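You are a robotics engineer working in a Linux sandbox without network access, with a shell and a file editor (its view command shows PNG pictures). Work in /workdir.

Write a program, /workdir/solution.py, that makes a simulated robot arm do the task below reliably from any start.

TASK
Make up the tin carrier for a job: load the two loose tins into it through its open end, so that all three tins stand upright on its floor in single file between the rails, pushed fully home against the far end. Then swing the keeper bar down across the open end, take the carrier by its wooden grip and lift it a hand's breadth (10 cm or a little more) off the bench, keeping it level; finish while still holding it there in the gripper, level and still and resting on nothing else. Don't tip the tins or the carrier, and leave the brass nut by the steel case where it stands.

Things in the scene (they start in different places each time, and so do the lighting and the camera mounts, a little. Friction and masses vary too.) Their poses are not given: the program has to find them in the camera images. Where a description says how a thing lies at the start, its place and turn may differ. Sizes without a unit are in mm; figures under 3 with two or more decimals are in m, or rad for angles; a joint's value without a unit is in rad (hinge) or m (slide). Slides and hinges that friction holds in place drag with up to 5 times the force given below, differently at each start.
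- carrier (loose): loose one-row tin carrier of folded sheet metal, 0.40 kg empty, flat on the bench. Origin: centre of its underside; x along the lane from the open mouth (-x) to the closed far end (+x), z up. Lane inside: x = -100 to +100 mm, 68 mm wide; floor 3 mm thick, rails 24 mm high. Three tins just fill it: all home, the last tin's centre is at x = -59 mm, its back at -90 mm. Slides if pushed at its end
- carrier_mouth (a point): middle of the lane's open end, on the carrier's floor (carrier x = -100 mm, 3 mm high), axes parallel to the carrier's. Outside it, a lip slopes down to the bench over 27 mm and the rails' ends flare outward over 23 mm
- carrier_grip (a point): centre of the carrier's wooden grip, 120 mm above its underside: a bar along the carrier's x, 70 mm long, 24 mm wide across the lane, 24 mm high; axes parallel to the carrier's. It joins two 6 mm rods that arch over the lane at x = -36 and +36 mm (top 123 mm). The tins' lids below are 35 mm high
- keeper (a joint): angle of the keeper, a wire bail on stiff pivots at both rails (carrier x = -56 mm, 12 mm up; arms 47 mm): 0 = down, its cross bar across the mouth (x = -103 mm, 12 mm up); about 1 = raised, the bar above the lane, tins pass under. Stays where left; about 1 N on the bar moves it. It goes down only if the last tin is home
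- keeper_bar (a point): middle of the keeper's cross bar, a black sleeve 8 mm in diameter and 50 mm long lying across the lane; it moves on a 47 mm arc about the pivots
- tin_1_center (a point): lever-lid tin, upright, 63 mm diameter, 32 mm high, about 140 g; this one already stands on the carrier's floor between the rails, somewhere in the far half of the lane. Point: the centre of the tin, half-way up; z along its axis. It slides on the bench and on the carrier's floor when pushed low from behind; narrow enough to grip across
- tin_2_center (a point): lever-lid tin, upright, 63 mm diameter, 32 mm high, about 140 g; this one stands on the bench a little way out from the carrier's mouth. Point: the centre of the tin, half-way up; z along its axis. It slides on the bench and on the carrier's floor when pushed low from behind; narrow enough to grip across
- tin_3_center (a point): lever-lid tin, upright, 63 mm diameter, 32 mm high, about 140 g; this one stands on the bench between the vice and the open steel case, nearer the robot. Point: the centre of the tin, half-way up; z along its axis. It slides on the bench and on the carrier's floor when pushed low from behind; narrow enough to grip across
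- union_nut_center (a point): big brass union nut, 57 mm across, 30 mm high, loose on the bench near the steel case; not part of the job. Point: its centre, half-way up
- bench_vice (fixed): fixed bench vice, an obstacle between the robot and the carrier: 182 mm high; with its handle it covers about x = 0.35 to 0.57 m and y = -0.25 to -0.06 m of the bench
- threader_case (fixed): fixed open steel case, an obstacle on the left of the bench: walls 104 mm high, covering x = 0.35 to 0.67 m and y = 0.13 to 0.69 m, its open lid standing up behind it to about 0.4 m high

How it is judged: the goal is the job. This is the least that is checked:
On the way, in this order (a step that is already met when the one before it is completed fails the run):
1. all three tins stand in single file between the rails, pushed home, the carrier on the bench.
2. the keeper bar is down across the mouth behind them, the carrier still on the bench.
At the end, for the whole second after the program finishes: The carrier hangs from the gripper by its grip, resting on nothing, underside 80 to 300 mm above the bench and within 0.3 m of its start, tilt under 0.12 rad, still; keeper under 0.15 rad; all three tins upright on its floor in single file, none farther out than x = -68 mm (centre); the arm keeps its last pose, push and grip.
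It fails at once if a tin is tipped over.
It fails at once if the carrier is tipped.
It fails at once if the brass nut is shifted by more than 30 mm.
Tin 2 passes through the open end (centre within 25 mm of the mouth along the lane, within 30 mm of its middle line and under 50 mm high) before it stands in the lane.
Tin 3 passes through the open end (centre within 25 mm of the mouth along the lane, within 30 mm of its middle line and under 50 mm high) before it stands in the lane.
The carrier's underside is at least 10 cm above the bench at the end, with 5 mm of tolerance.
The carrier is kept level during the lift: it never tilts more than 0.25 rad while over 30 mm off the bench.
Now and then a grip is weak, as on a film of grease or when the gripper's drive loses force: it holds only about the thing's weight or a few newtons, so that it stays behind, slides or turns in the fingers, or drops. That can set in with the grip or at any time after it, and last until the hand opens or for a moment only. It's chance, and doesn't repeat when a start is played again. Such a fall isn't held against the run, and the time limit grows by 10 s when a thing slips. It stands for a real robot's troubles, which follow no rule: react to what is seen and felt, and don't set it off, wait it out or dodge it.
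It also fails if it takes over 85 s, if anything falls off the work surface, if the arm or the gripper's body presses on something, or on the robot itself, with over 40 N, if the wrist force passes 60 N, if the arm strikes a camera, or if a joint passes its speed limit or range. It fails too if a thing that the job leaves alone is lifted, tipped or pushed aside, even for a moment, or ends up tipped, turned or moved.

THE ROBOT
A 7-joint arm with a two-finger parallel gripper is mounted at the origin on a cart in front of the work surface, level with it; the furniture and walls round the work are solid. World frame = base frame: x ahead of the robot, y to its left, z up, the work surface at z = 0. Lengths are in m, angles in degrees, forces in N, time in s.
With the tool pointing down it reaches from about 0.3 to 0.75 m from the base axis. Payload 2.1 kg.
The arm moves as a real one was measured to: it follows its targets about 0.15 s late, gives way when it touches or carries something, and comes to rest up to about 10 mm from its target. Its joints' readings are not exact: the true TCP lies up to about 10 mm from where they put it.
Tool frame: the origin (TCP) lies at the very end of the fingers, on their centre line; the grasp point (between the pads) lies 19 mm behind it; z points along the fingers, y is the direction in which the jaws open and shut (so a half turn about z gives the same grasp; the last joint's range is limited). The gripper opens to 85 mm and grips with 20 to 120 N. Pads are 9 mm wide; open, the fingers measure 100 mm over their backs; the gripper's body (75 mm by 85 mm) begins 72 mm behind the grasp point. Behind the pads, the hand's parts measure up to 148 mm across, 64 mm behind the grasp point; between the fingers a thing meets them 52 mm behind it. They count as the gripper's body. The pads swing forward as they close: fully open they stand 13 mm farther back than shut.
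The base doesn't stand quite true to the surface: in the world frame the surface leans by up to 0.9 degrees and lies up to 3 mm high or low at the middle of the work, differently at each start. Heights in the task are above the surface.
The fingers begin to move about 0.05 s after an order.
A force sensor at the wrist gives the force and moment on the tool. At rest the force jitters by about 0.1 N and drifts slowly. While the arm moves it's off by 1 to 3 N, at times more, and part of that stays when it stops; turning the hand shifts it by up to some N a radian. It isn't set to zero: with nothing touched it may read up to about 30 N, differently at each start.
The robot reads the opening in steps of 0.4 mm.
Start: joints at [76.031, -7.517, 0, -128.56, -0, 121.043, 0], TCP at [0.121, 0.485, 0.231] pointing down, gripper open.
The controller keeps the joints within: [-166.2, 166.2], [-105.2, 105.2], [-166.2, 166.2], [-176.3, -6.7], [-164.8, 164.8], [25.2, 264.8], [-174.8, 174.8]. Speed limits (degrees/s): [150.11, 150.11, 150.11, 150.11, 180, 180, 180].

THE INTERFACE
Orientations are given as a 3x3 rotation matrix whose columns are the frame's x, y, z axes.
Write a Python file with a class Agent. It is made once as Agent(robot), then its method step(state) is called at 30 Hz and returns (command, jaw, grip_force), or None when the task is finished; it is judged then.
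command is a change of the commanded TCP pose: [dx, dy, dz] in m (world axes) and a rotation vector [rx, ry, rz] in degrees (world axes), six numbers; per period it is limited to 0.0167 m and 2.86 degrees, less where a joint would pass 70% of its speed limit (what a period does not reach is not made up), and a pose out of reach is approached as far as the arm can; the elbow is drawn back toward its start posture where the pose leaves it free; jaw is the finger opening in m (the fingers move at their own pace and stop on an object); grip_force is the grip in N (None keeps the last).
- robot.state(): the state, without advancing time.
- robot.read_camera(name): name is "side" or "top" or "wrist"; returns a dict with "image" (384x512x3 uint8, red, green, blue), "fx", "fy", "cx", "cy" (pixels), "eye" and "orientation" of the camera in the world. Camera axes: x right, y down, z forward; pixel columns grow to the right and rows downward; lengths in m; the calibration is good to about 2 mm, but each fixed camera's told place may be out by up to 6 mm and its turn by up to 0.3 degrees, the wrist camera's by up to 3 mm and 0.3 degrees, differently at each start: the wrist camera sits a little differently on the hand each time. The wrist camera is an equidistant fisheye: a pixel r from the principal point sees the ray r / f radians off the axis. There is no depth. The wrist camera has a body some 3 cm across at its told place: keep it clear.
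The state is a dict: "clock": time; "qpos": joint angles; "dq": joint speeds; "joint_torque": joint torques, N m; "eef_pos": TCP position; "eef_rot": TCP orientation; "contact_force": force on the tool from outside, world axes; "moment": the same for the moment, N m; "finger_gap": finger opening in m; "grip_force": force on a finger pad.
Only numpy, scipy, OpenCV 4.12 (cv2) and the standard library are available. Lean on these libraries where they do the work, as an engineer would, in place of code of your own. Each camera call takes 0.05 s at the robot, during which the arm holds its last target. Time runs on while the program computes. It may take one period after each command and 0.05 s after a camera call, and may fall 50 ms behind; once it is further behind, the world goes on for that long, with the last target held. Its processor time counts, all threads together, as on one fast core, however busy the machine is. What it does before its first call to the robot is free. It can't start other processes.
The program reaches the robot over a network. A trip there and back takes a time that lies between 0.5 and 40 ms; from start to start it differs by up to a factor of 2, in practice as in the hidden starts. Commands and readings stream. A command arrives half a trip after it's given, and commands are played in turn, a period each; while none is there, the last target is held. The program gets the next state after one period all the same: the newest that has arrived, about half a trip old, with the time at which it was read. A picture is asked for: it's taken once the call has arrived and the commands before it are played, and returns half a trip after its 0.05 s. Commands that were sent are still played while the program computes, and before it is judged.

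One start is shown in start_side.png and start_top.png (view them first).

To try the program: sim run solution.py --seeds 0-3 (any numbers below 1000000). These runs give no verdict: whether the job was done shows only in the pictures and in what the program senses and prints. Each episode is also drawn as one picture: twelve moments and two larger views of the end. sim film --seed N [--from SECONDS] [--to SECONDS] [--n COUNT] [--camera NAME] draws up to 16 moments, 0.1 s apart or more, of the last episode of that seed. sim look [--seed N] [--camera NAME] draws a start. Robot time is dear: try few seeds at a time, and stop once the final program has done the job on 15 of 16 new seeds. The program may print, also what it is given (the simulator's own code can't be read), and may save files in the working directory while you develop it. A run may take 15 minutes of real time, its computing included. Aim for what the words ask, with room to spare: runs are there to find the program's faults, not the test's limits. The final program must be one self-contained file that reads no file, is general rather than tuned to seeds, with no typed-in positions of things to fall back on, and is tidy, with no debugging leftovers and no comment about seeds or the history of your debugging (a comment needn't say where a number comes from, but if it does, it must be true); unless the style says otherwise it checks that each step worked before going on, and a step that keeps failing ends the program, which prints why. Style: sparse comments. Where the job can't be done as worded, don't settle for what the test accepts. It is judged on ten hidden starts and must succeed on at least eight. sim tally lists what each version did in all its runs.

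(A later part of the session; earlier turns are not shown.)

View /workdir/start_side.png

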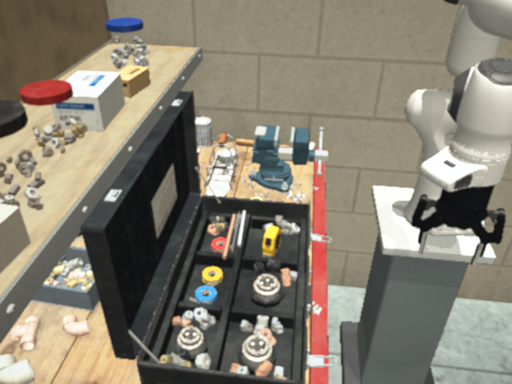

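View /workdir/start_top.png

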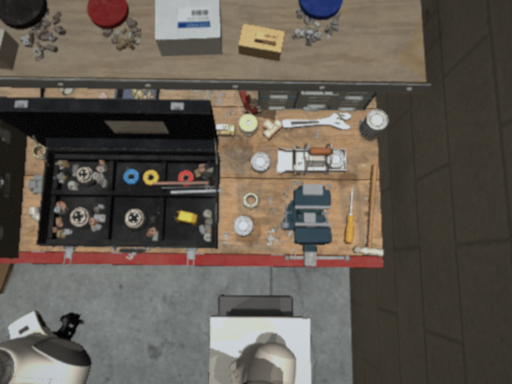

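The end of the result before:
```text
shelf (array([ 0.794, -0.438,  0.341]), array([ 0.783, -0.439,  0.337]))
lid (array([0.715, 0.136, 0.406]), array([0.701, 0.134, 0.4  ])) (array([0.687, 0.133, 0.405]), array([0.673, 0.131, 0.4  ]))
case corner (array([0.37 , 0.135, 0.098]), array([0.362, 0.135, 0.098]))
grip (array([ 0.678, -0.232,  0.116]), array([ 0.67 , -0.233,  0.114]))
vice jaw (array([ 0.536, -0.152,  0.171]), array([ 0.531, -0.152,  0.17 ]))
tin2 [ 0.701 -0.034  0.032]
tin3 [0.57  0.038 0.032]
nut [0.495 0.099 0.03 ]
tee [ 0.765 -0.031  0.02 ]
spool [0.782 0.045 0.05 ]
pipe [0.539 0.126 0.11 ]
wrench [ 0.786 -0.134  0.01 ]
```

```bash
cd /workdir; cat > probe1.py <<'E'
import numpy as np, pickle, time, cv2
from scipy.spatial.transform import Rotation as Rot
np.set_printoptions(precision=4,suppress=True,linewidth=150)
def down(yaw):
    c,s=np.cos(yaw),np.sin(yaw)
    return np.array([[c,s,0],[s,-c,0],[0,0,-1.]])
class Agent:
    def __init__(s,robot):
        s.r=robot; s.g=None; s.jaw=.085; s.log=[]; s.shots=[]
    def step(s,st):
        s.st=st
        if s.g is None:
            s.p=np.array(st['eef_pos']);s.R=np.array(st['eef_rot']);s.g=s.run()
        s.log.append(dict(st,cp=s.p.copy(),cR=s.R.copy()))
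        c=next(s.g,None)
        if c is None:
            pickle.dump((s.log,s.shots),open('d/p1_%d.pkl'%int(abs(s.log[0]['contact_force'][0])*1000),'wb'));return None
        return c,s.jaw,40
    def move(s,p,R,v=.3):
        p0,R0=s.p.copy(),s.R.copy();p=np.array(p);rv=Rot.from_matrix(R@R0.T).as_rotvec()
        n=int(max(np.linalg.norm(p-p0)/v,np.linalg.norm(rv)/.8,.3)*30*1.5)
        for i in range(1,n+1):
            u=i/n;u=u*u*(3-2*u)
            pn=p0+u*(p-p0);Rn=Rot.from_rotvec(u*rv).as_matrix()@R0
            c=np.r_[pn-s.p,Rot.from_matrix(Rn@s.R.T).as_rotvec(degrees=True)]
            s.p,s.R=pn,Rn
            yield c
    def wait(s,t):
        for i in range(int(t*30)): yield np.zeros(6)
    def shot(s,names=('wrist',)):
        yield from s.wait(.6)
        print(round(s.st['clock'],2),s.p,s.st['eef_pos']-s.p,Rot.from_matrix(s.st['eef_rot']@s.R.T).as_rotvec(degrees=True),s.st['qpos'].round(),s.st['contact_force'])
        for n in names: s.shots.append((n,s.r.read_camera(n),s.st))
    def run(s):
        s.shots.append(('top',s.r.read_camera('top'),s.st))
        D=down(np.pi/2)
        yield from s.move([.5,.05,.22],D); yield from s.shot(('wrist','side'))
        yield from s.move([.65,-.02,.15],D); yield from s.shot(('wrist','top'))
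        s.jaw=.025
        yield from s.move([.66,-.05,.07],D); yield from s.shot(('wrist','side','top'))
        s.jaw=0
        yield from s.move([.66,-.11,.085],D); yield from s.shot(('wrist','side'))
        s.jaw=.05
        yield from s.move([.66,-.11,.18],D); yield from s.shot()
        yield from s.move([.67,-.22,.18],D); yield from s.shot()
E
sim run probe1.py --seeds 0-2; ls d pics
```

```text
seed 0: ran (11.44 s)
  peaks (forces smoothed over 0.04 s; joint_speed as a share of its limit): {'wrist_N': 3.26, 'joint_speed': 0.38}
  printed:
    3.53 [0.5  0.05 0.22] [-0.0046 -0.0016  0.0008] [-0.6017  0.1277 -0.6255] [  32.   -8.  -26. -130.   -5.  122.  -80.] [  3.9664   8.7825 -14.5019]
    5.16 [ 0.65 -0.02  0.15] [ 0.0034 -0.0001 -0.0037] [-0.3684 -0.8838 -0.6851] [  13.   24.  -16. -102.    8.  125.  -96.] [  3.4752   8.2768 -14.8981]
    6.35 [ 0.66 -0.05  0.07] [ 0.0005  0.0018 -0.0029] [ 0.148   0.2021 -0.7699] [   5.   32.  -11. -101.    8.  131.  -98.] [  4.0692   8.5942 -14.252 ]
    7.62 [ 0.66  -0.11   0.085] [ 0.0047  0.0023 -0.0042] [ 0.2216 -0.8847 -0.3882] [  -2.   31.   -8.  -99.    6.  131. -102.] [  4.1979   8.6857 -14.5393]
    8.84 [ 0.66 -0.11  0.18] [ 0.0001  0.0036 -0.0017] [ 0.7673 -0.2956  0.4092] [  -5.   24.   -6.  -95.    4.  119. -102.] [  4.1479   8.6971 -14.3181]
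    10.06 [ 0.67 -0.22  0.18] [ 0.001   0.0025 -0.0006] [-0.0353 -0.9673 -0.517 ] [ -14.   30.   -5.  -85.    3.  116. -109.] [  4.0684   8.6856 -14.2682]
seed 1: ran (11.62 s)
  peaks (forces smoothed over 0.04 s; joint_speed as a share of its limit): {'wrist_N': 3.26, 'joint_speed': 0.38}
  printed:
    3.54 [0.5  0.05 0.22] [-0.0046 -0.0016  0.0008] [-0.6038  0.1293 -0.6235] [  32.   -8.  -26. -130.   -5.  122.  -80.] [ 1.3524 -7.8187 -3.9854]
    5.19 [ 0.65 -0.02  0.15] [ 0.0034 -0.0002 -0.0036] [-0.4106 -0.8921 -0.6801] [  13.   24.  -17. -102.    8.  125.  -96.] [ 1.4854 -7.9864 -3.2965]
    6.41 [ 0.66 -0.05  0.07] [ 0.0005  0.0018 -0.0028] [ 0.1157  0.1961 -0.7574] [   5.   32.  -11. -101.    8.  131.  -98.] [ 1.304  -7.7883 -3.3472]
    7.72 [ 0.66  -0.11   0.085] [ 0.0048  0.0026 -0.0042] [ 0.2272 -0.8886 -0.3853] [  -2.   31.   -8.  -99.    6.  131. -102.] [ 1.6871 -7.967  -3.3166]
    8.97 [ 0.66 -0.11  0.18] [ 0.0001  0.0036 -0.0017] [ 0.7674 -0.296   0.4101] [  -5.   24.   -6.  -95.    4.  119. -102.] [ 1.1965 -7.9472 -3.6514]
    10.2 [ 0.67 -0.22  0.18] [ 0.001   0.0025 -0.0006] [-0.0381 -0.9725 -0.5151] [ -14.   30.   -5.  -85.    3.  116. -109.] [ 1.6973 -8.0929 -3.4426]
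seed 2: ran (11.42 s)
  peaks (forces smoothed over 0.04 s; joint_speed as a share of its limit): {'wrist_N': 3.26, 'joint_speed': 0.38}
  printed:
    3.53 [0.5  0.05 0.22] [-0.0045 -0.0016  0.0008] [-0.6025  0.1268 -0.626 ] [  32.   -8.  -26. -130.   -5.  122.  -80.] [  0.1078  -3.3792 -12.2167]
    5.15 [ 0.65 -0.02  0.15] [ 0.0034 -0.0001 -0.0037] [-0.3696 -0.8844 -0.686 ] [  13.   24.  -16. -102.    8.  125.  -96.] [ -0.4562  -3.4911 -12.5485]
    6.33 [ 0.66 -0.05  0.07] [ 0.0005  0.0018 -0.0029] [ 0.1474  0.2015 -0.7717] [   5.   32.  -11. -101.    8.  131.  -98.] [ -0.0539  -3.354  -12.4973]
    7.6 [ 0.66  -0.11   0.085] [ 0.0047  0.0023 -0.0042] [ 0.2208 -0.8844 -0.3918] [  -2.   31.   -8.  -99.    6.  131. -102.] [ -0.1931  -3.3244 -12.0082]
    8.82 [ 0.66 -0.11  0.18] [ 0.0001  0.0036 -0.0017] [ 0.7662 -0.2943  0.407 ] [  -5.   24.   -6.  -95.    4.  119. -102.] [ -0.0111  -3.3849 -12.3752]
    10.04 [ 0.67 -0.22  0.18] [ 0.001   0.0025 -0.0006] [-0.0366 -0.9681 -0.5208] [ -14.   30.   -5.  -85.    3.  116. -109.] [ -0.3944  -3.1824 -12.4453]
seed 0 drawn, picture: /workdir/pics/film_4_0.png
seed 1 drawn, picture: /workdir/pics/film_4_1.png
seed 2 drawn, picture: /workdir/pics/film_4_2.png
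3 run
d:
p1_1271.pkl
p1_335.pkl
p1_4479.pkl

pics:
film_4_0.png
film_4_1.png
film_4_2.png
look_1.png
look_2.png
look_3.png
look_4.png
look_5.png
look_6.png
look_7.png
look_8.png
```

```bash
cd /workdir; python3 -c "
import cv2,numpy as np,pickle
for k,f in enumerate(['4479','1271','335']):
  log,sh=pickle.load(open(f'd/p1_{f}.pkl','rb'))
  w=[c['image'][...,::-1] for n,c,s in sh if n=='wrist']
  m=np.vstack([np.hstack(w[:3]),np.hstack(w[3:])])
  cv2.imwrite(f'm{k}.png',cv2.resize(m,None,fx=1.3,fy=1.3,interpolation=cv2.INTER_CUBIC))
"
```

View /workdir/m0.png

View /workdir/m1.png

View /workdir/pics/film_4_0.png

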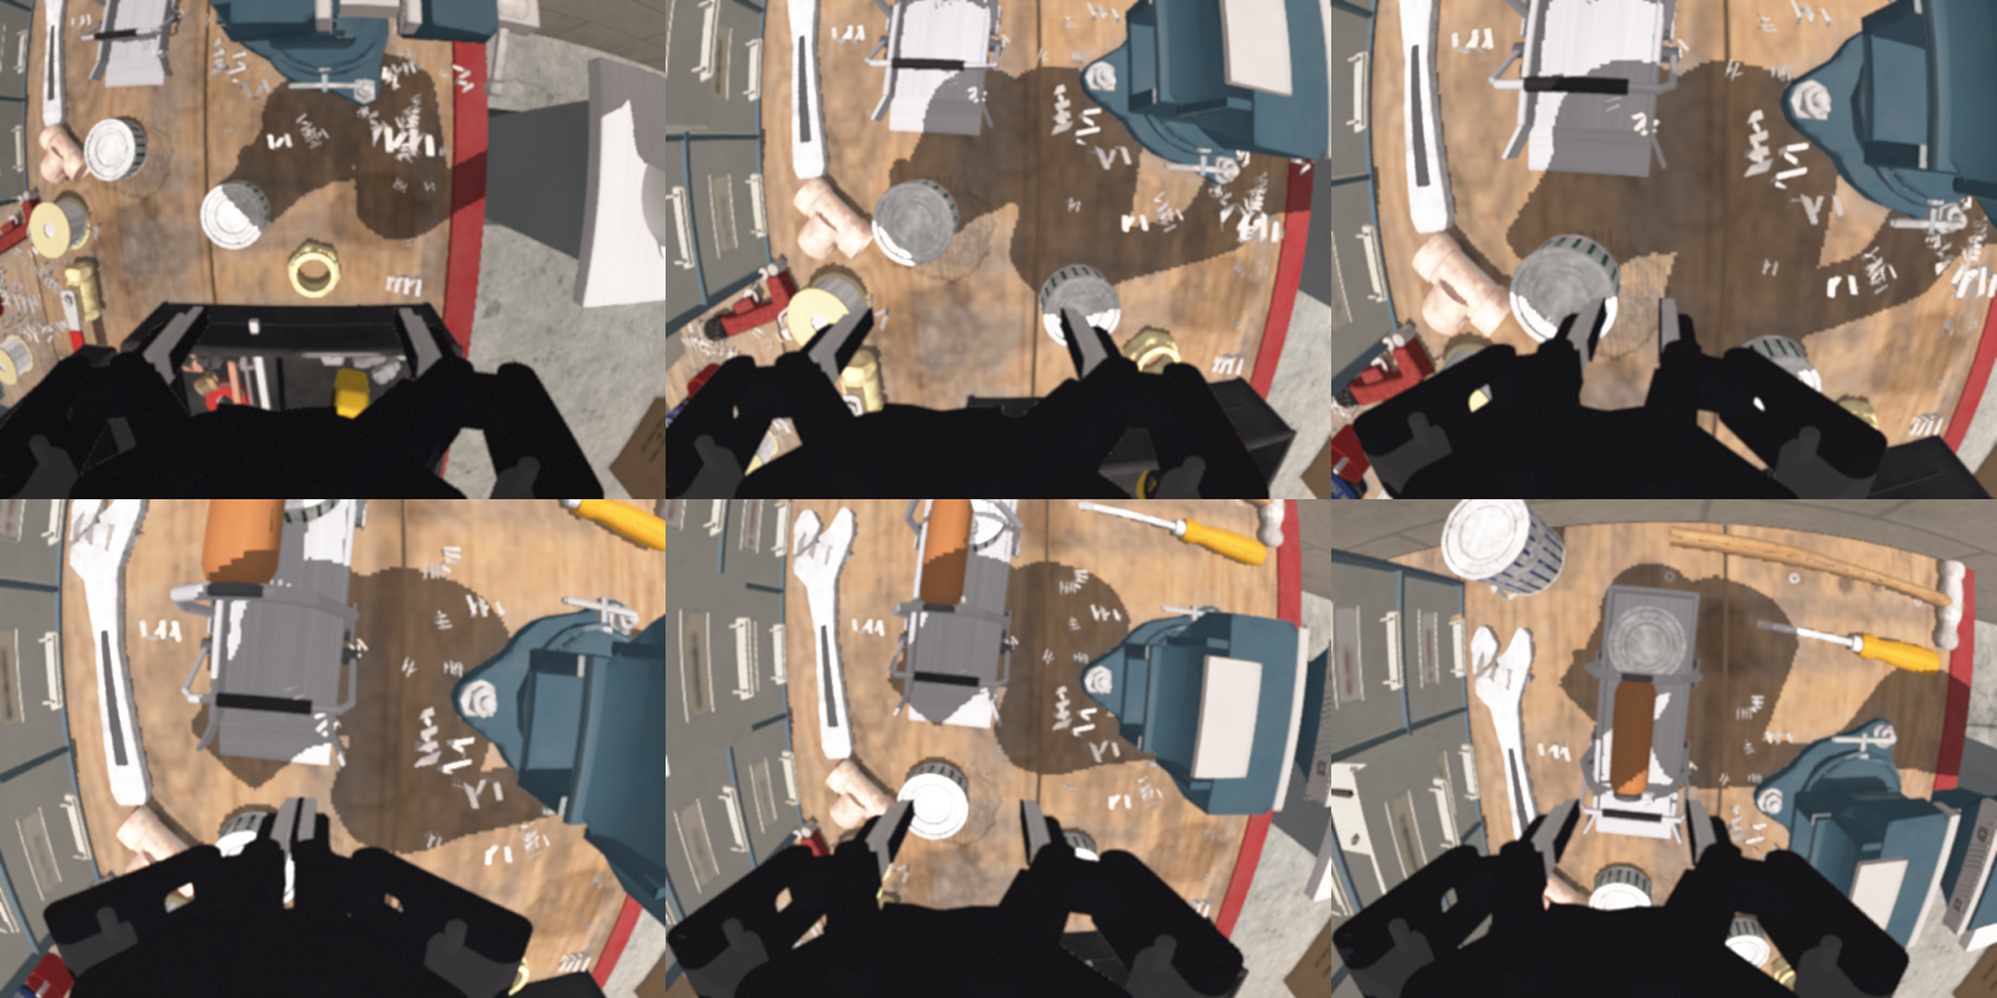

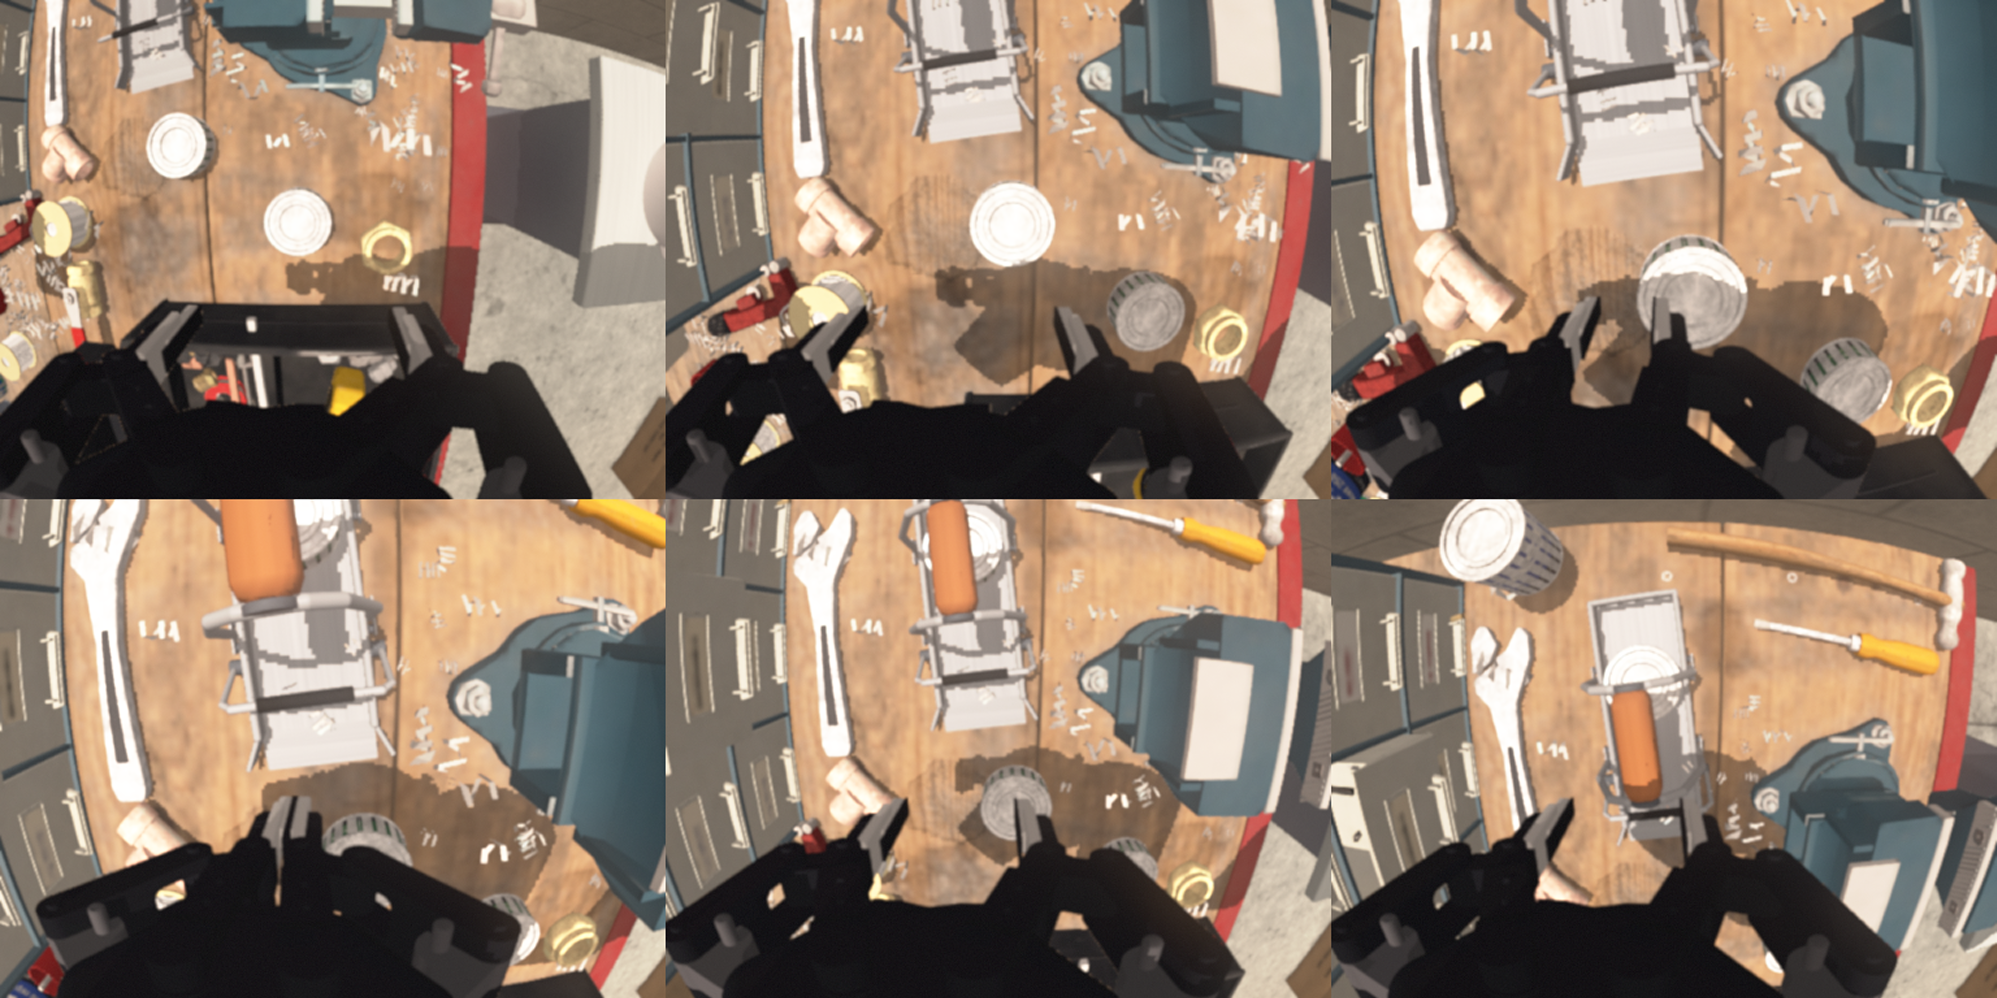

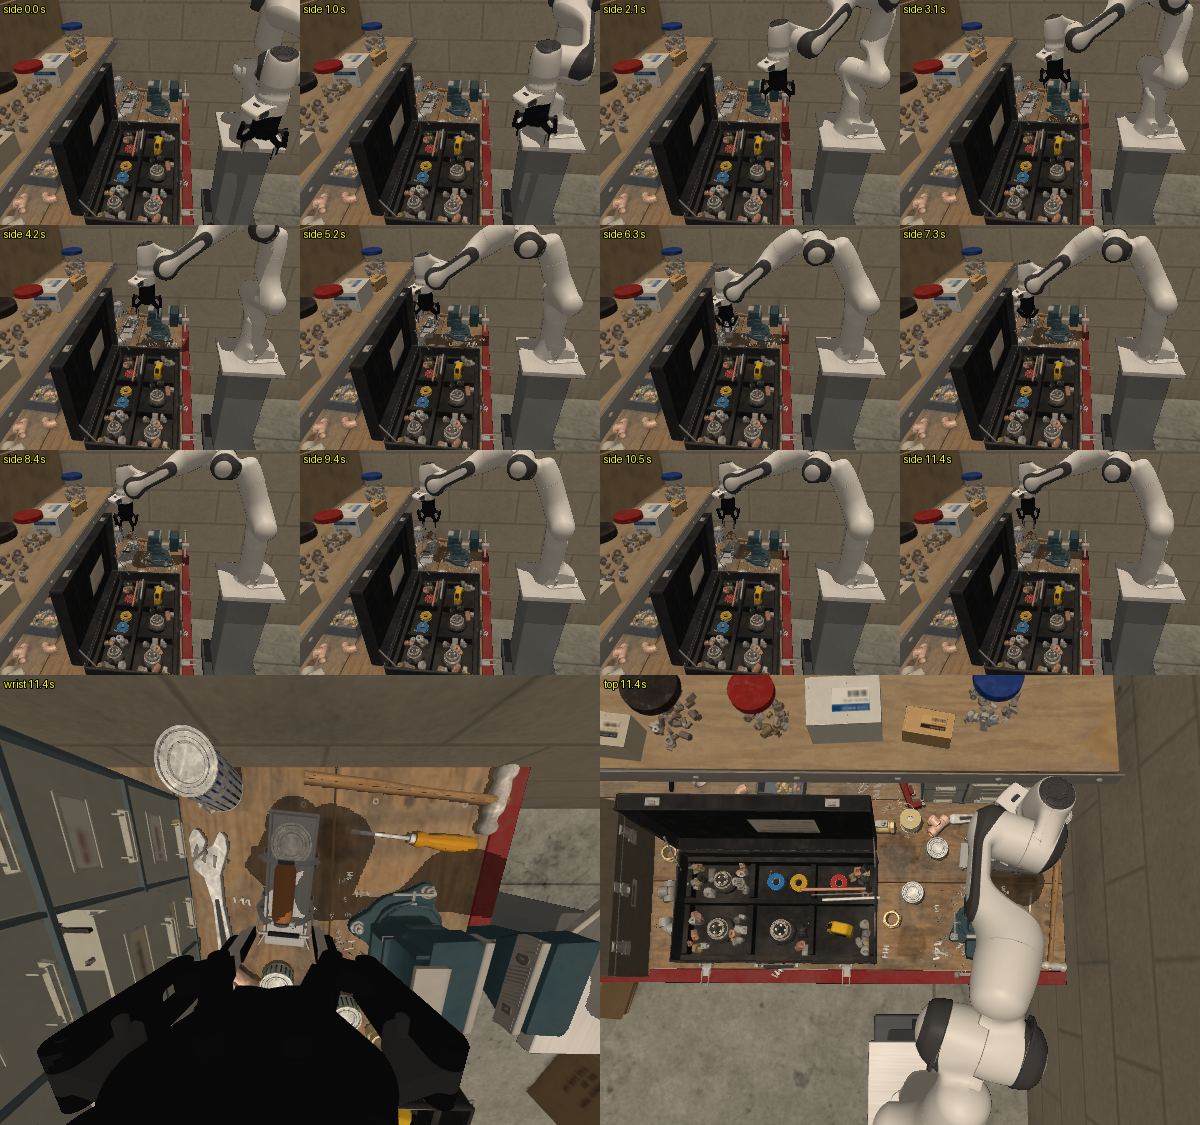

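```bash
cd /workdir; python3 -c "import matplotlib; print(matplotlib.__version__)"; python3 -c "
import cv2,numpy as np,pickle
np.set_printoptions(precision=1,suppress=True,linewidth=150)
log,sh=pickle.load(open('d/p1_4479.pkl','rb'))
for i in range(135,270,3):
  l=log[i];print(round(l['clock'],2),l['cp']*1e3,(l['eef_pos']-log[i-5]['cp'])*1e3,l['contact_force']-log[0]['contact_force'],round(l['finger_gap']*1e3,1))
rows=[]
for k,f in enumerate(['4479','1271','335']):
  log,sh=pickle.load(open(f'd/p1_{f}.pkl','rb'))
  w=[c['image'].astype(np.float32) for n,c,s in sh if n=='wrist']
  w=[sh[0][1]['image'].astype(np.float32)[90:282,170:426].repeat(2,0).repeat(2,1),w[1],w[3],w[5]]
  rows.append(np.hstack([(i[...,0]-i[...,2])/(i[...,0]+i[...,2]+10) for i in w]))
cv2.imwrite('m.png',np.clip(np.vstack(rows)*400+40,0,255))
"
```

View /workdir/m.png

```text
4.72 [650. -20. 150.] [-2.4 -4.9 -4.6] [ 0.7 -0.5 -0.9] 85.1
4.83 [650. -20. 150.] [ 1.5 -3.9 -5.3] [ 0.1 -0.  -1.1] 85.1
4.92 [650. -20. 150.] [ 2.8 -1.9 -3.6] [-0.2  0.3  0.2] 85.1
5.03 [650. -20. 150.] [ 3.4 -0.8 -3. ] [-0.5  0.1 -0.2] 85.1
5.12 [650. -20. 150.] [ 3.4 -0.3 -3.5] [-1.  -0.1 -0.3] 85.1
5.38 [650.6 -21.9 144.9] [ 3.8  1.2 -4.2] [-0.5  0.1 -0. ] 85.1
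5.48 [653.3 -29.9 123.6] [ 3.8  1.2 -4.4] [-0.4  0.1 -0.1] 72.8
5.58 [656.7 -40.1  96.4] [0.2 3.1 2.1] [-0.8  1.1  2.6] 57.7
5.68 [659.4 -48.1  75.1] [-7.5  3.6  9.2] [-0.2  1.5  2.9] 42.7
5.78 [660. -50.  70.] [-11.3   0.3   7.3] [ 0.3 -1.9  0.9] 27.7
5.88 [660. -50.  70.] [-12.4  -3.   -2.3] [-0.6 -2.1 -1.8] 25.0
5.98 [660. -50.  70.] [ -9.5  -3.6 -10.7] [-0.1 -0.3 -1.9] 25.0
6.08 [660. -50.  70.] [-4.  -0.4 -6.8] [-0.4  0.9 -0.2] 25.0
6.18 [660. -50.  70.] [ 0.2  1.5 -2.9] [-0.2  0.3  0.9] 25.0
6.28 [660. -50.  70.] [ 0.6  1.8 -2.6] [-0.8  0.  -0.5] 25.0
6.62 [660.  -51.   70.3] [ 0.1  1.9 -3.7] [-0.5  0.2 -0.1] 25.0
6.72 [660.  -63.5  73.4] [ 0.1  2.1 -3.7] [-0.4  0.3 -0.1] 17.7
6.82 [660.  -83.5  78.4] [ 0.3  2.5 -4.3] [-0.5  1.6 -0.6] 2.7
6.92 [ 660.  -101.9   83. ] [ 1.7  4.6 -5.6] [-1.5  2.1  0.3] 0.0
7.02 [ 660. -110.   85.] [ 3.8  1.7 -5.6] [-0.4  0.1  0.4] 0.0
7.12 [ 660. -110.   85.] [ 4.1 -4.1 -4.6] [-0.8 -1.4  1. ] 0.0
7.22 [ 660. -110.   85.] [ 3.6 -7.8 -3.3] [-0.6 -1.6  0.2] 0.0
7.32 [ 660. -110.   85.] [ 4.3 -2.5 -3.6] [-0.1  0.2 -0. ] 0.0
7.42 [ 660. -110.   85.] [ 5.   3.2 -4. ] [-0.7  0.9  0.1] 0.0
7.52 [ 660. -110.   85.] [ 5.   3.9 -4.1] [-0.1  0.3 -0.1] 0.0
7.62 [ 660. -110.   85.] [ 4.7  2.3 -4.2] [-0.3  0.1 -0.2] 0.0
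7.88 [ 660.  -110.    96.2] [ 4.4  1.5 -4.6] [-0.2  0.4 -0.1] 2.3
7.97 [ 660.  -110.   122.4] [ 5.1  1.7 -4.7] [-0.9  0.1 -1.7] 17.3
8.07 [ 660.  -110.   152.3] [  7.7   1.4 -10.7] [-0.6  1.1 -3. ] 32.3
8.18 [ 660.  -110.   174.7] [ 11.2   1.2 -11.8] [-1.   0.9 -1.2] 47.4
8.28 [ 660. -110.  180.] [11.7  1.6 -4.7] [0.5 0.1 1.2] 50.0
8.38 [ 660. -110.  180.] [8.2 2.4 4.5] [-0.9 -0.9  3.5] 50.0
8.47 [ 660. -110.  180.] [4.7 2.9 9.6] [-0.6 -0.1  2.1] 50.0
8.57 [ 660. -110.  180.] [1.9 3.3 4.2] [-0.6 -0.1 -0.8] 50.0
8.68 [ 660. -110.  180.] [ 0.3  3.6 -0.7] [-0.3 -0.2 -0.8] 50.0
8.78 [ 660. -110.  180.] [ 0.1  3.7 -1.8] [0.  0.1 0.3] 50.0
8.96 [ 660.1 -111.2  180. ] [ 0.1  3.5 -1.8] [-0.4  0.   0.2] 50.0
9.06 [ 661.6 -127.2  180. ] [ 0.   3.4 -1.9] [-0.6  0.3  0.3] 50.0
9.16 [ 664.1 -154.7  180. ] [-0.8  3.9 -1.5] [-0.   2.3 -0.1] 50.0
9.26 [ 666.8 -185.2  180. ] [-2.6  7.5  0.4] [-0.2  2.5  0.2] 50.0
9.36 [ 669.1 -209.8  180. ] [-3.8  5.5  2.5] [-0.1  1.6  0.6] 50.0
9.46 [ 670. -220.  180.] [-5.8 -0.8  2.6] [-0.8 -2.   1. ] 50.0
9.56 [ 670. -220.  180.] [-6.7 -5.5  1. ] [-0.4 -2.9 -0.1] 50.0
9.66 [ 670. -220.  180.] [-4.6 -8.1 -1.3] [-0.4 -2.6  0.1] 50.0
9.76 [ 670. -220.  180.] [-0.9 -2.2 -2.3] [ 0.2  0.2 -0.3] 50.0
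Traceback (most recent call last):
  File "<string>", line 1, in <module>
    import matplotlib; print(matplotlib.__version__)
    ^^^^^^^^^^^^^^^^^
ModuleNotFoundError: No module named 'matplotlib'
[ WARN:0@0.177] global loadsave.cpp:1063 imwrite_ Unsupported depth image for selected encoder is fallbacked to CV_8U.
```

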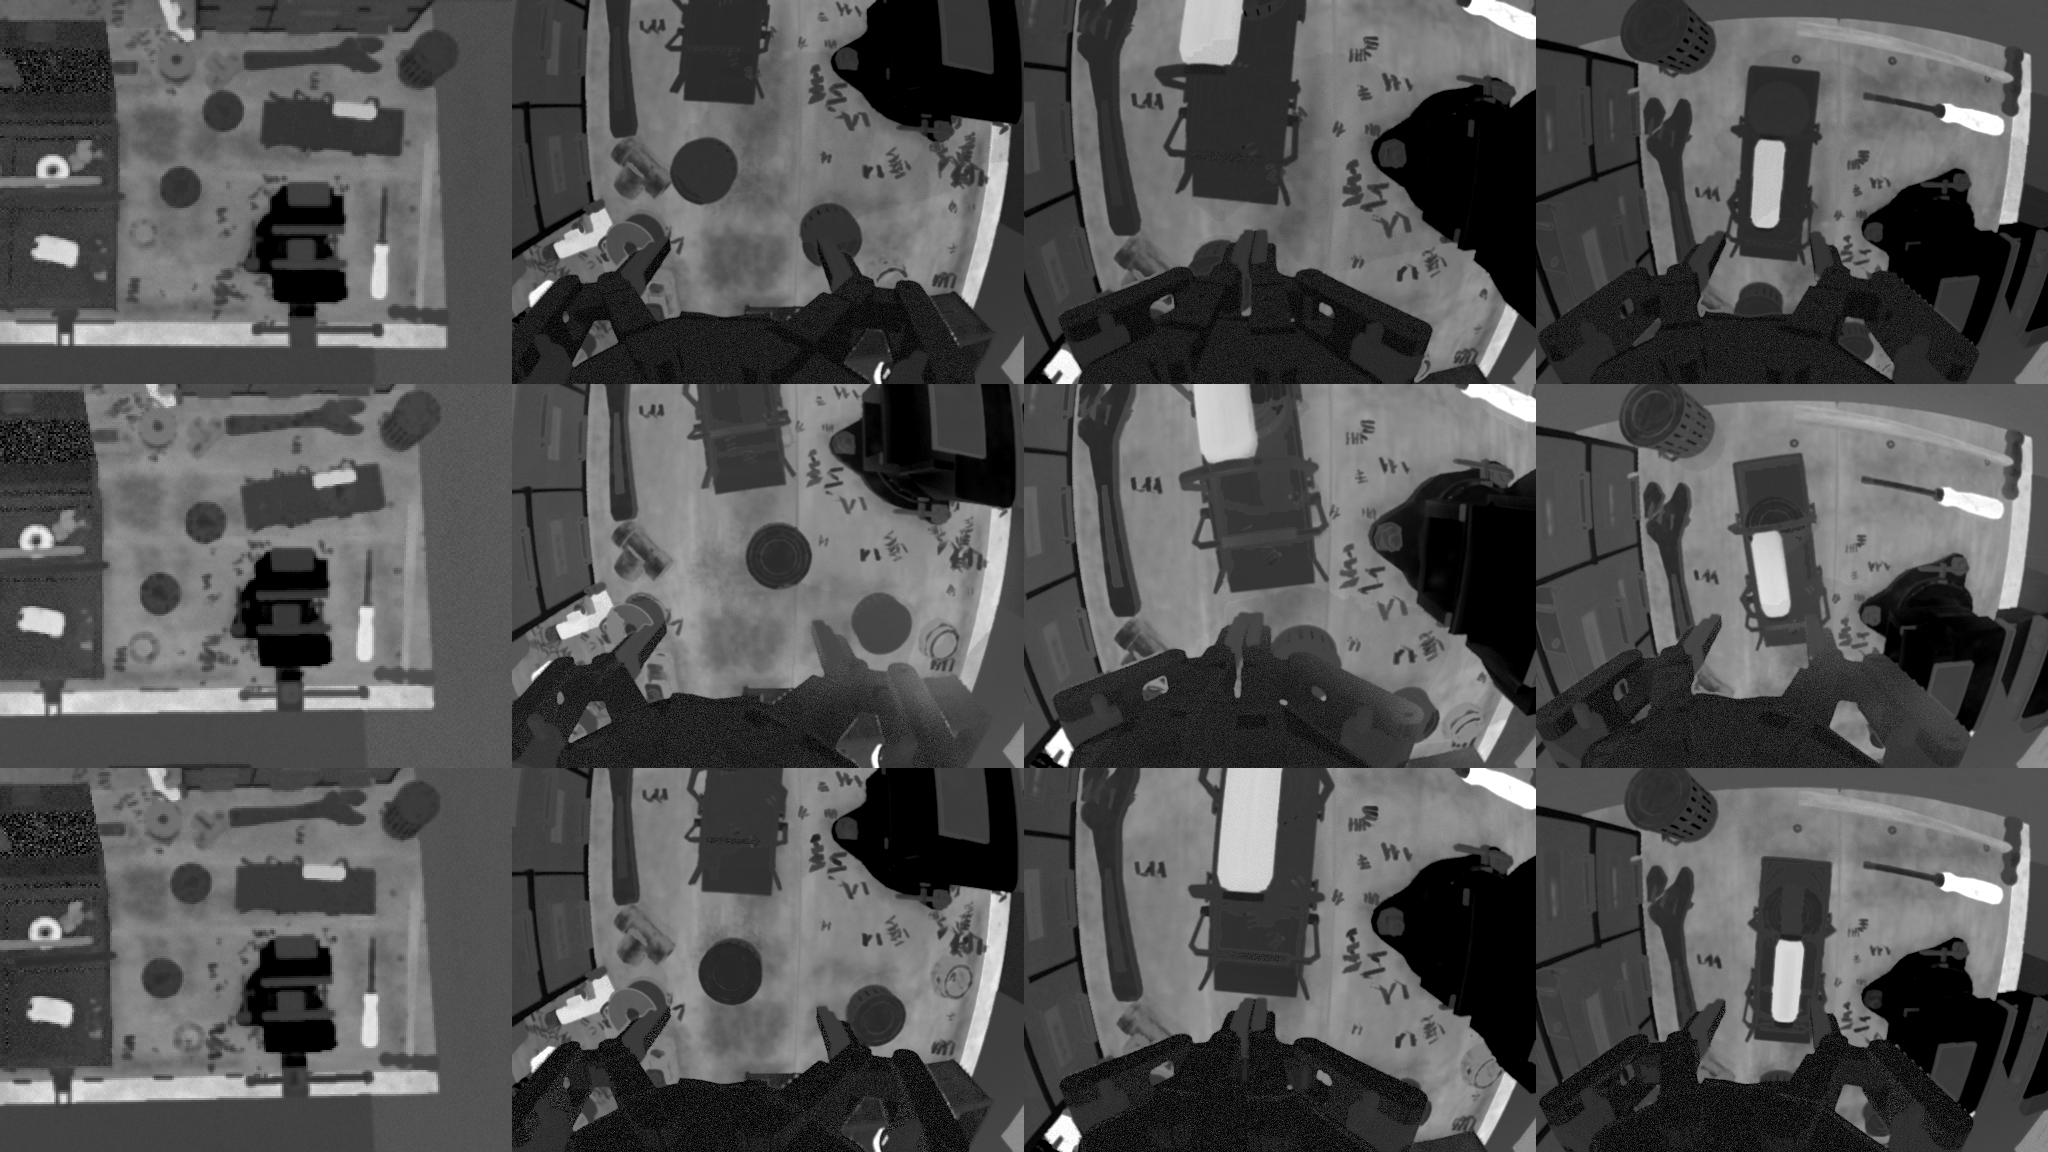

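```bash
cd /workdir; cat > probe2.py <<'E'
import pickle
class Agent:
    def __init__(s,robot): s.r=robot
    def step(s,st):
        pickle.dump(s.r.read_camera('top'),open('d/top_%d.pkl'%int(abs(st['contact_force'][0])*10000),'wb'))
E
sim run probe2.py --seeds 3-22 | tail -3
cat > ortho.py <<'E'
import cv2,numpy as np,pickle,glob,os
def ortho(c,z=.03):
    X,Y=np.meshgrid(np.arange(.82,.36,-.0015),np.arange(.18,-.40,-.0015),indexing='ij')
    P=(np.stack([X,Y,X*0+z],-1)-c['eye'])@c['orientation']
    return cv2.remap(c['image'][...,::-1].copy(),(c['fx']*P[...,0]/P[...,2]+c['cx']).astype('f4'),(c['fy']*P[...,1]/P[...,2]+c['cy']).astype('f4'),cv2.INTER_CUBIC)
ims=[ortho(pickle.load(open(f,'rb'))) for f in sorted(glob.glob('d/top_*'),key=os.path.getmtime)]
cv2.imwrite('m.png',np.vstack([np.hstack(ims[i:i+5]) for i in range(0,20,5)]))
E
python3 ortho.py
```

View /workdir/m.png

```text
seed 22: ran (1.37 s)
  peaks (forces smoothed over 0.04 s; joint_speed as a share of its limit): {'wrist_N': 0.04, 'joint_speed': 0.0}
20 run
```

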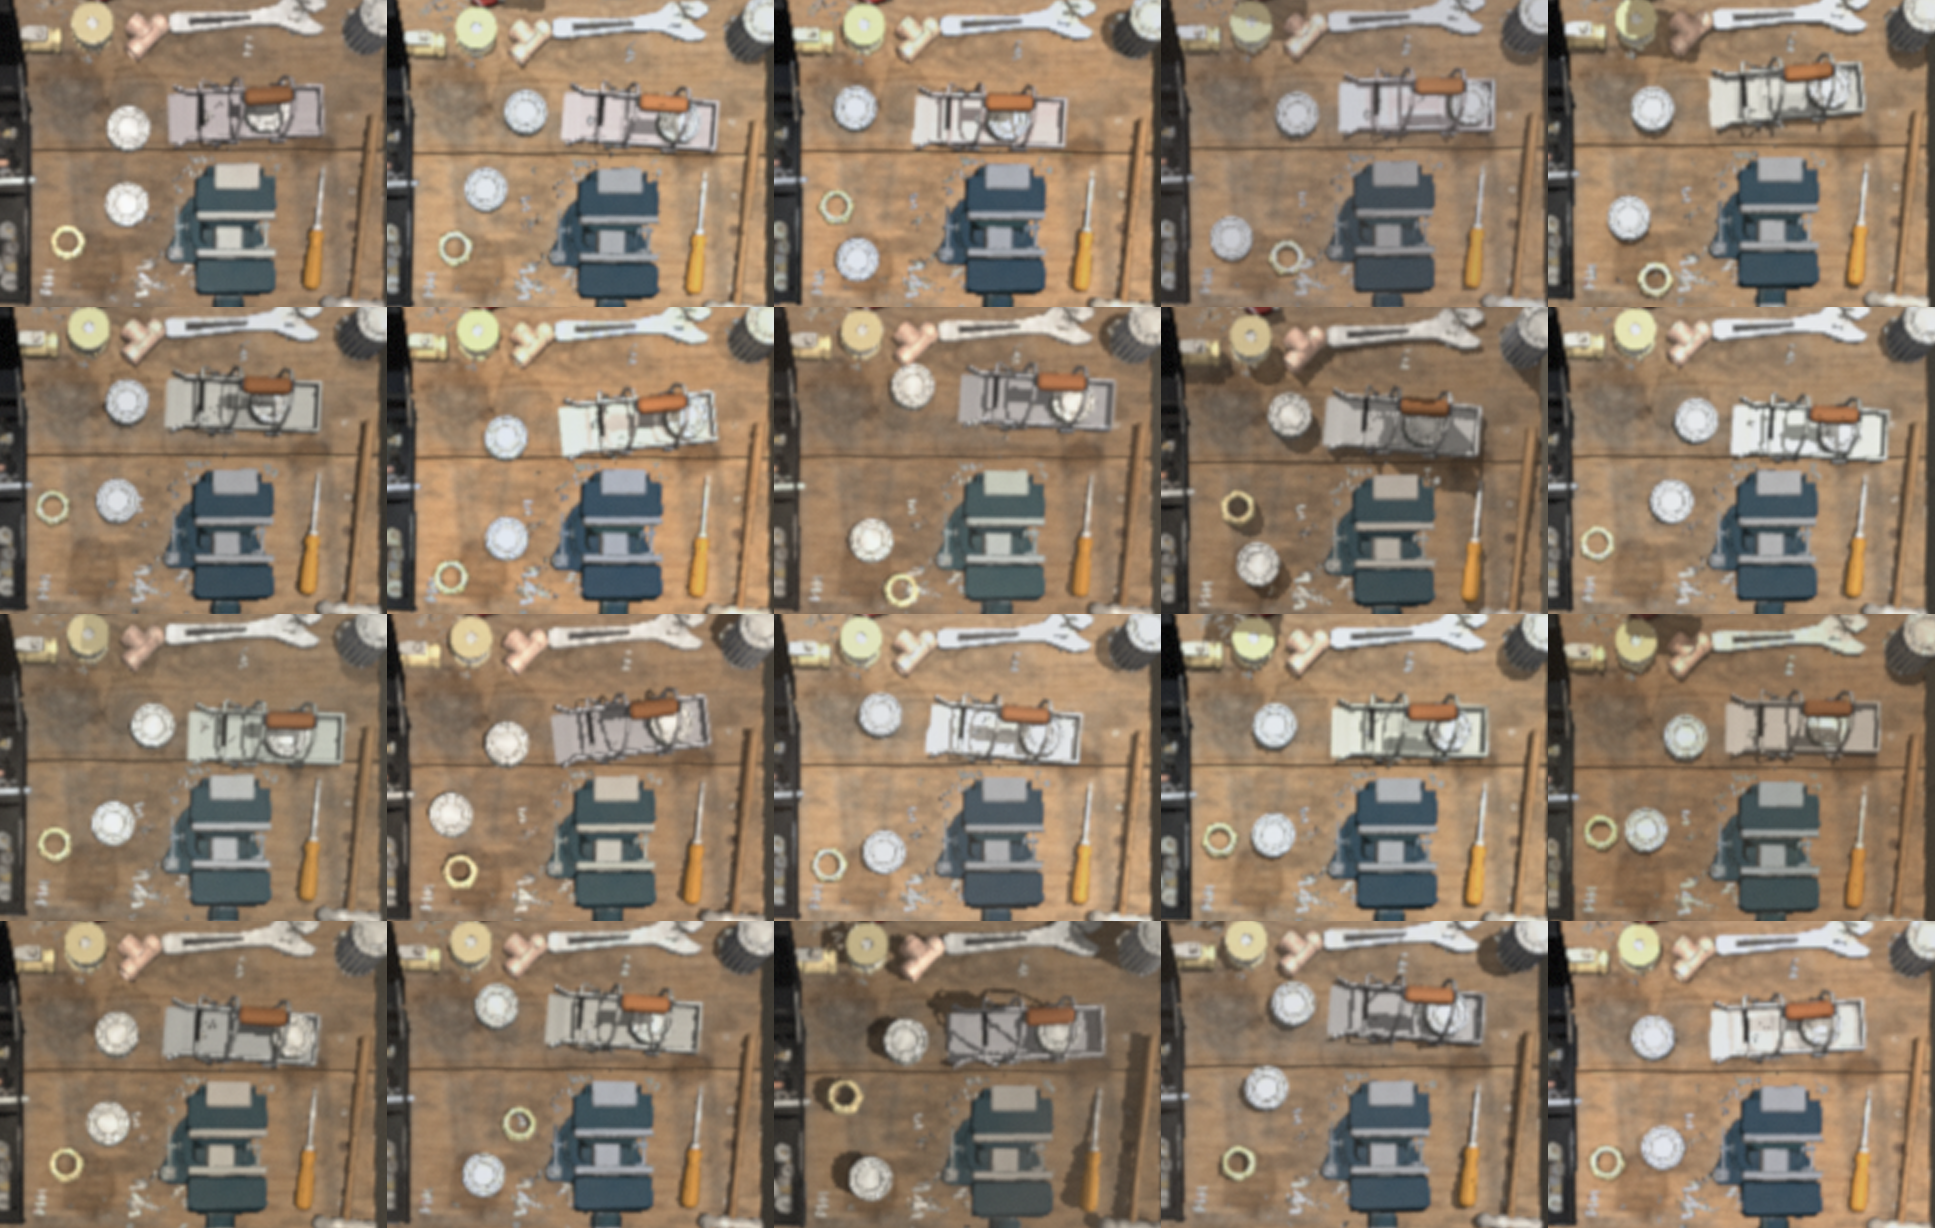

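```bash
cd /workdir; cat > ov.py <<'E'
import cv2,numpy as np,pickle
np.set_printoptions(precision=4,suppress=True)
def proj(c,P):
    q=(np.asarray(P)-c['eye'])@c['orientation'];r=np.hypot(q[...,0],q[...,1]);k=np.arctan2(r,q[...,2])/np.maximum(r,1e-9)
    return np.stack([c['cx']+c['fx']*k*q[...,0],c['cy']+c['fy']*k*q[...,1]],-1)
rows=[]
for f in ['4479','1271','335']:
  log,sh=pickle.load(open(f'd/p1_{f}.pkl','rb'))
  W=[(c,s) for n,c,s in sh if n=='wrist']
  row=[]
  for i in (1,2,3):
    c,s=W[i];R,p=s['eef_rot'],s['eef_pos'];g=s['finger_gap']
    if i==2:print(R.T@(c['eye']-p),(R.T@c['orientation'])[:,2],c['fx'],c['cx'],c['cy'])
    x0,x1=((130,350),(180,280),(190,270))[i-1]
    im=cv2.resize(c['image'][210:310,x0:x1,::-1],None,fx=5,fy=5,interpolation=cv2.INTER_CUBIC)
    im=(255*(im/255.)**.7).astype('u1')
    back=.013 if g>.08 else 0
    for sg in(-1,1):
      for x in(-.0045,.0045):
        for y in (0,.007):
         for z in (0,.0375):
          u=proj(c,p+R@[x,sg*(g/2+y),-back-z]);cv2.circle(im,(int((u[0]-x0+.5)*5),int((u[1]-210+.5)*5)),2,(0,0,255) if x<0 else (255,0,0),-1)
    row.append(im)
  rows.append(np.hstack(row))
cv2.imwrite('m.png',np.vstack(rows))
E
python3 ov.py
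```

View /workdir/m.png

```text
[-0.0697 -0.0157 -0.1719] [ 0.2473 -0.0001  0.9689] 297.3186396354542 254.7501379198592 191.74720961891333
[-0.0698 -0.0157 -0.1718] [ 0.2478 -0.0001  0.9688] 297.3186396354542 254.7501379198592 191.74720961891333
[-0.0697 -0.0157 -0.1719] [ 0.2472 -0.0001  0.969 ] 297.3186396354542 254.7501379198592 191.74720961891333
```

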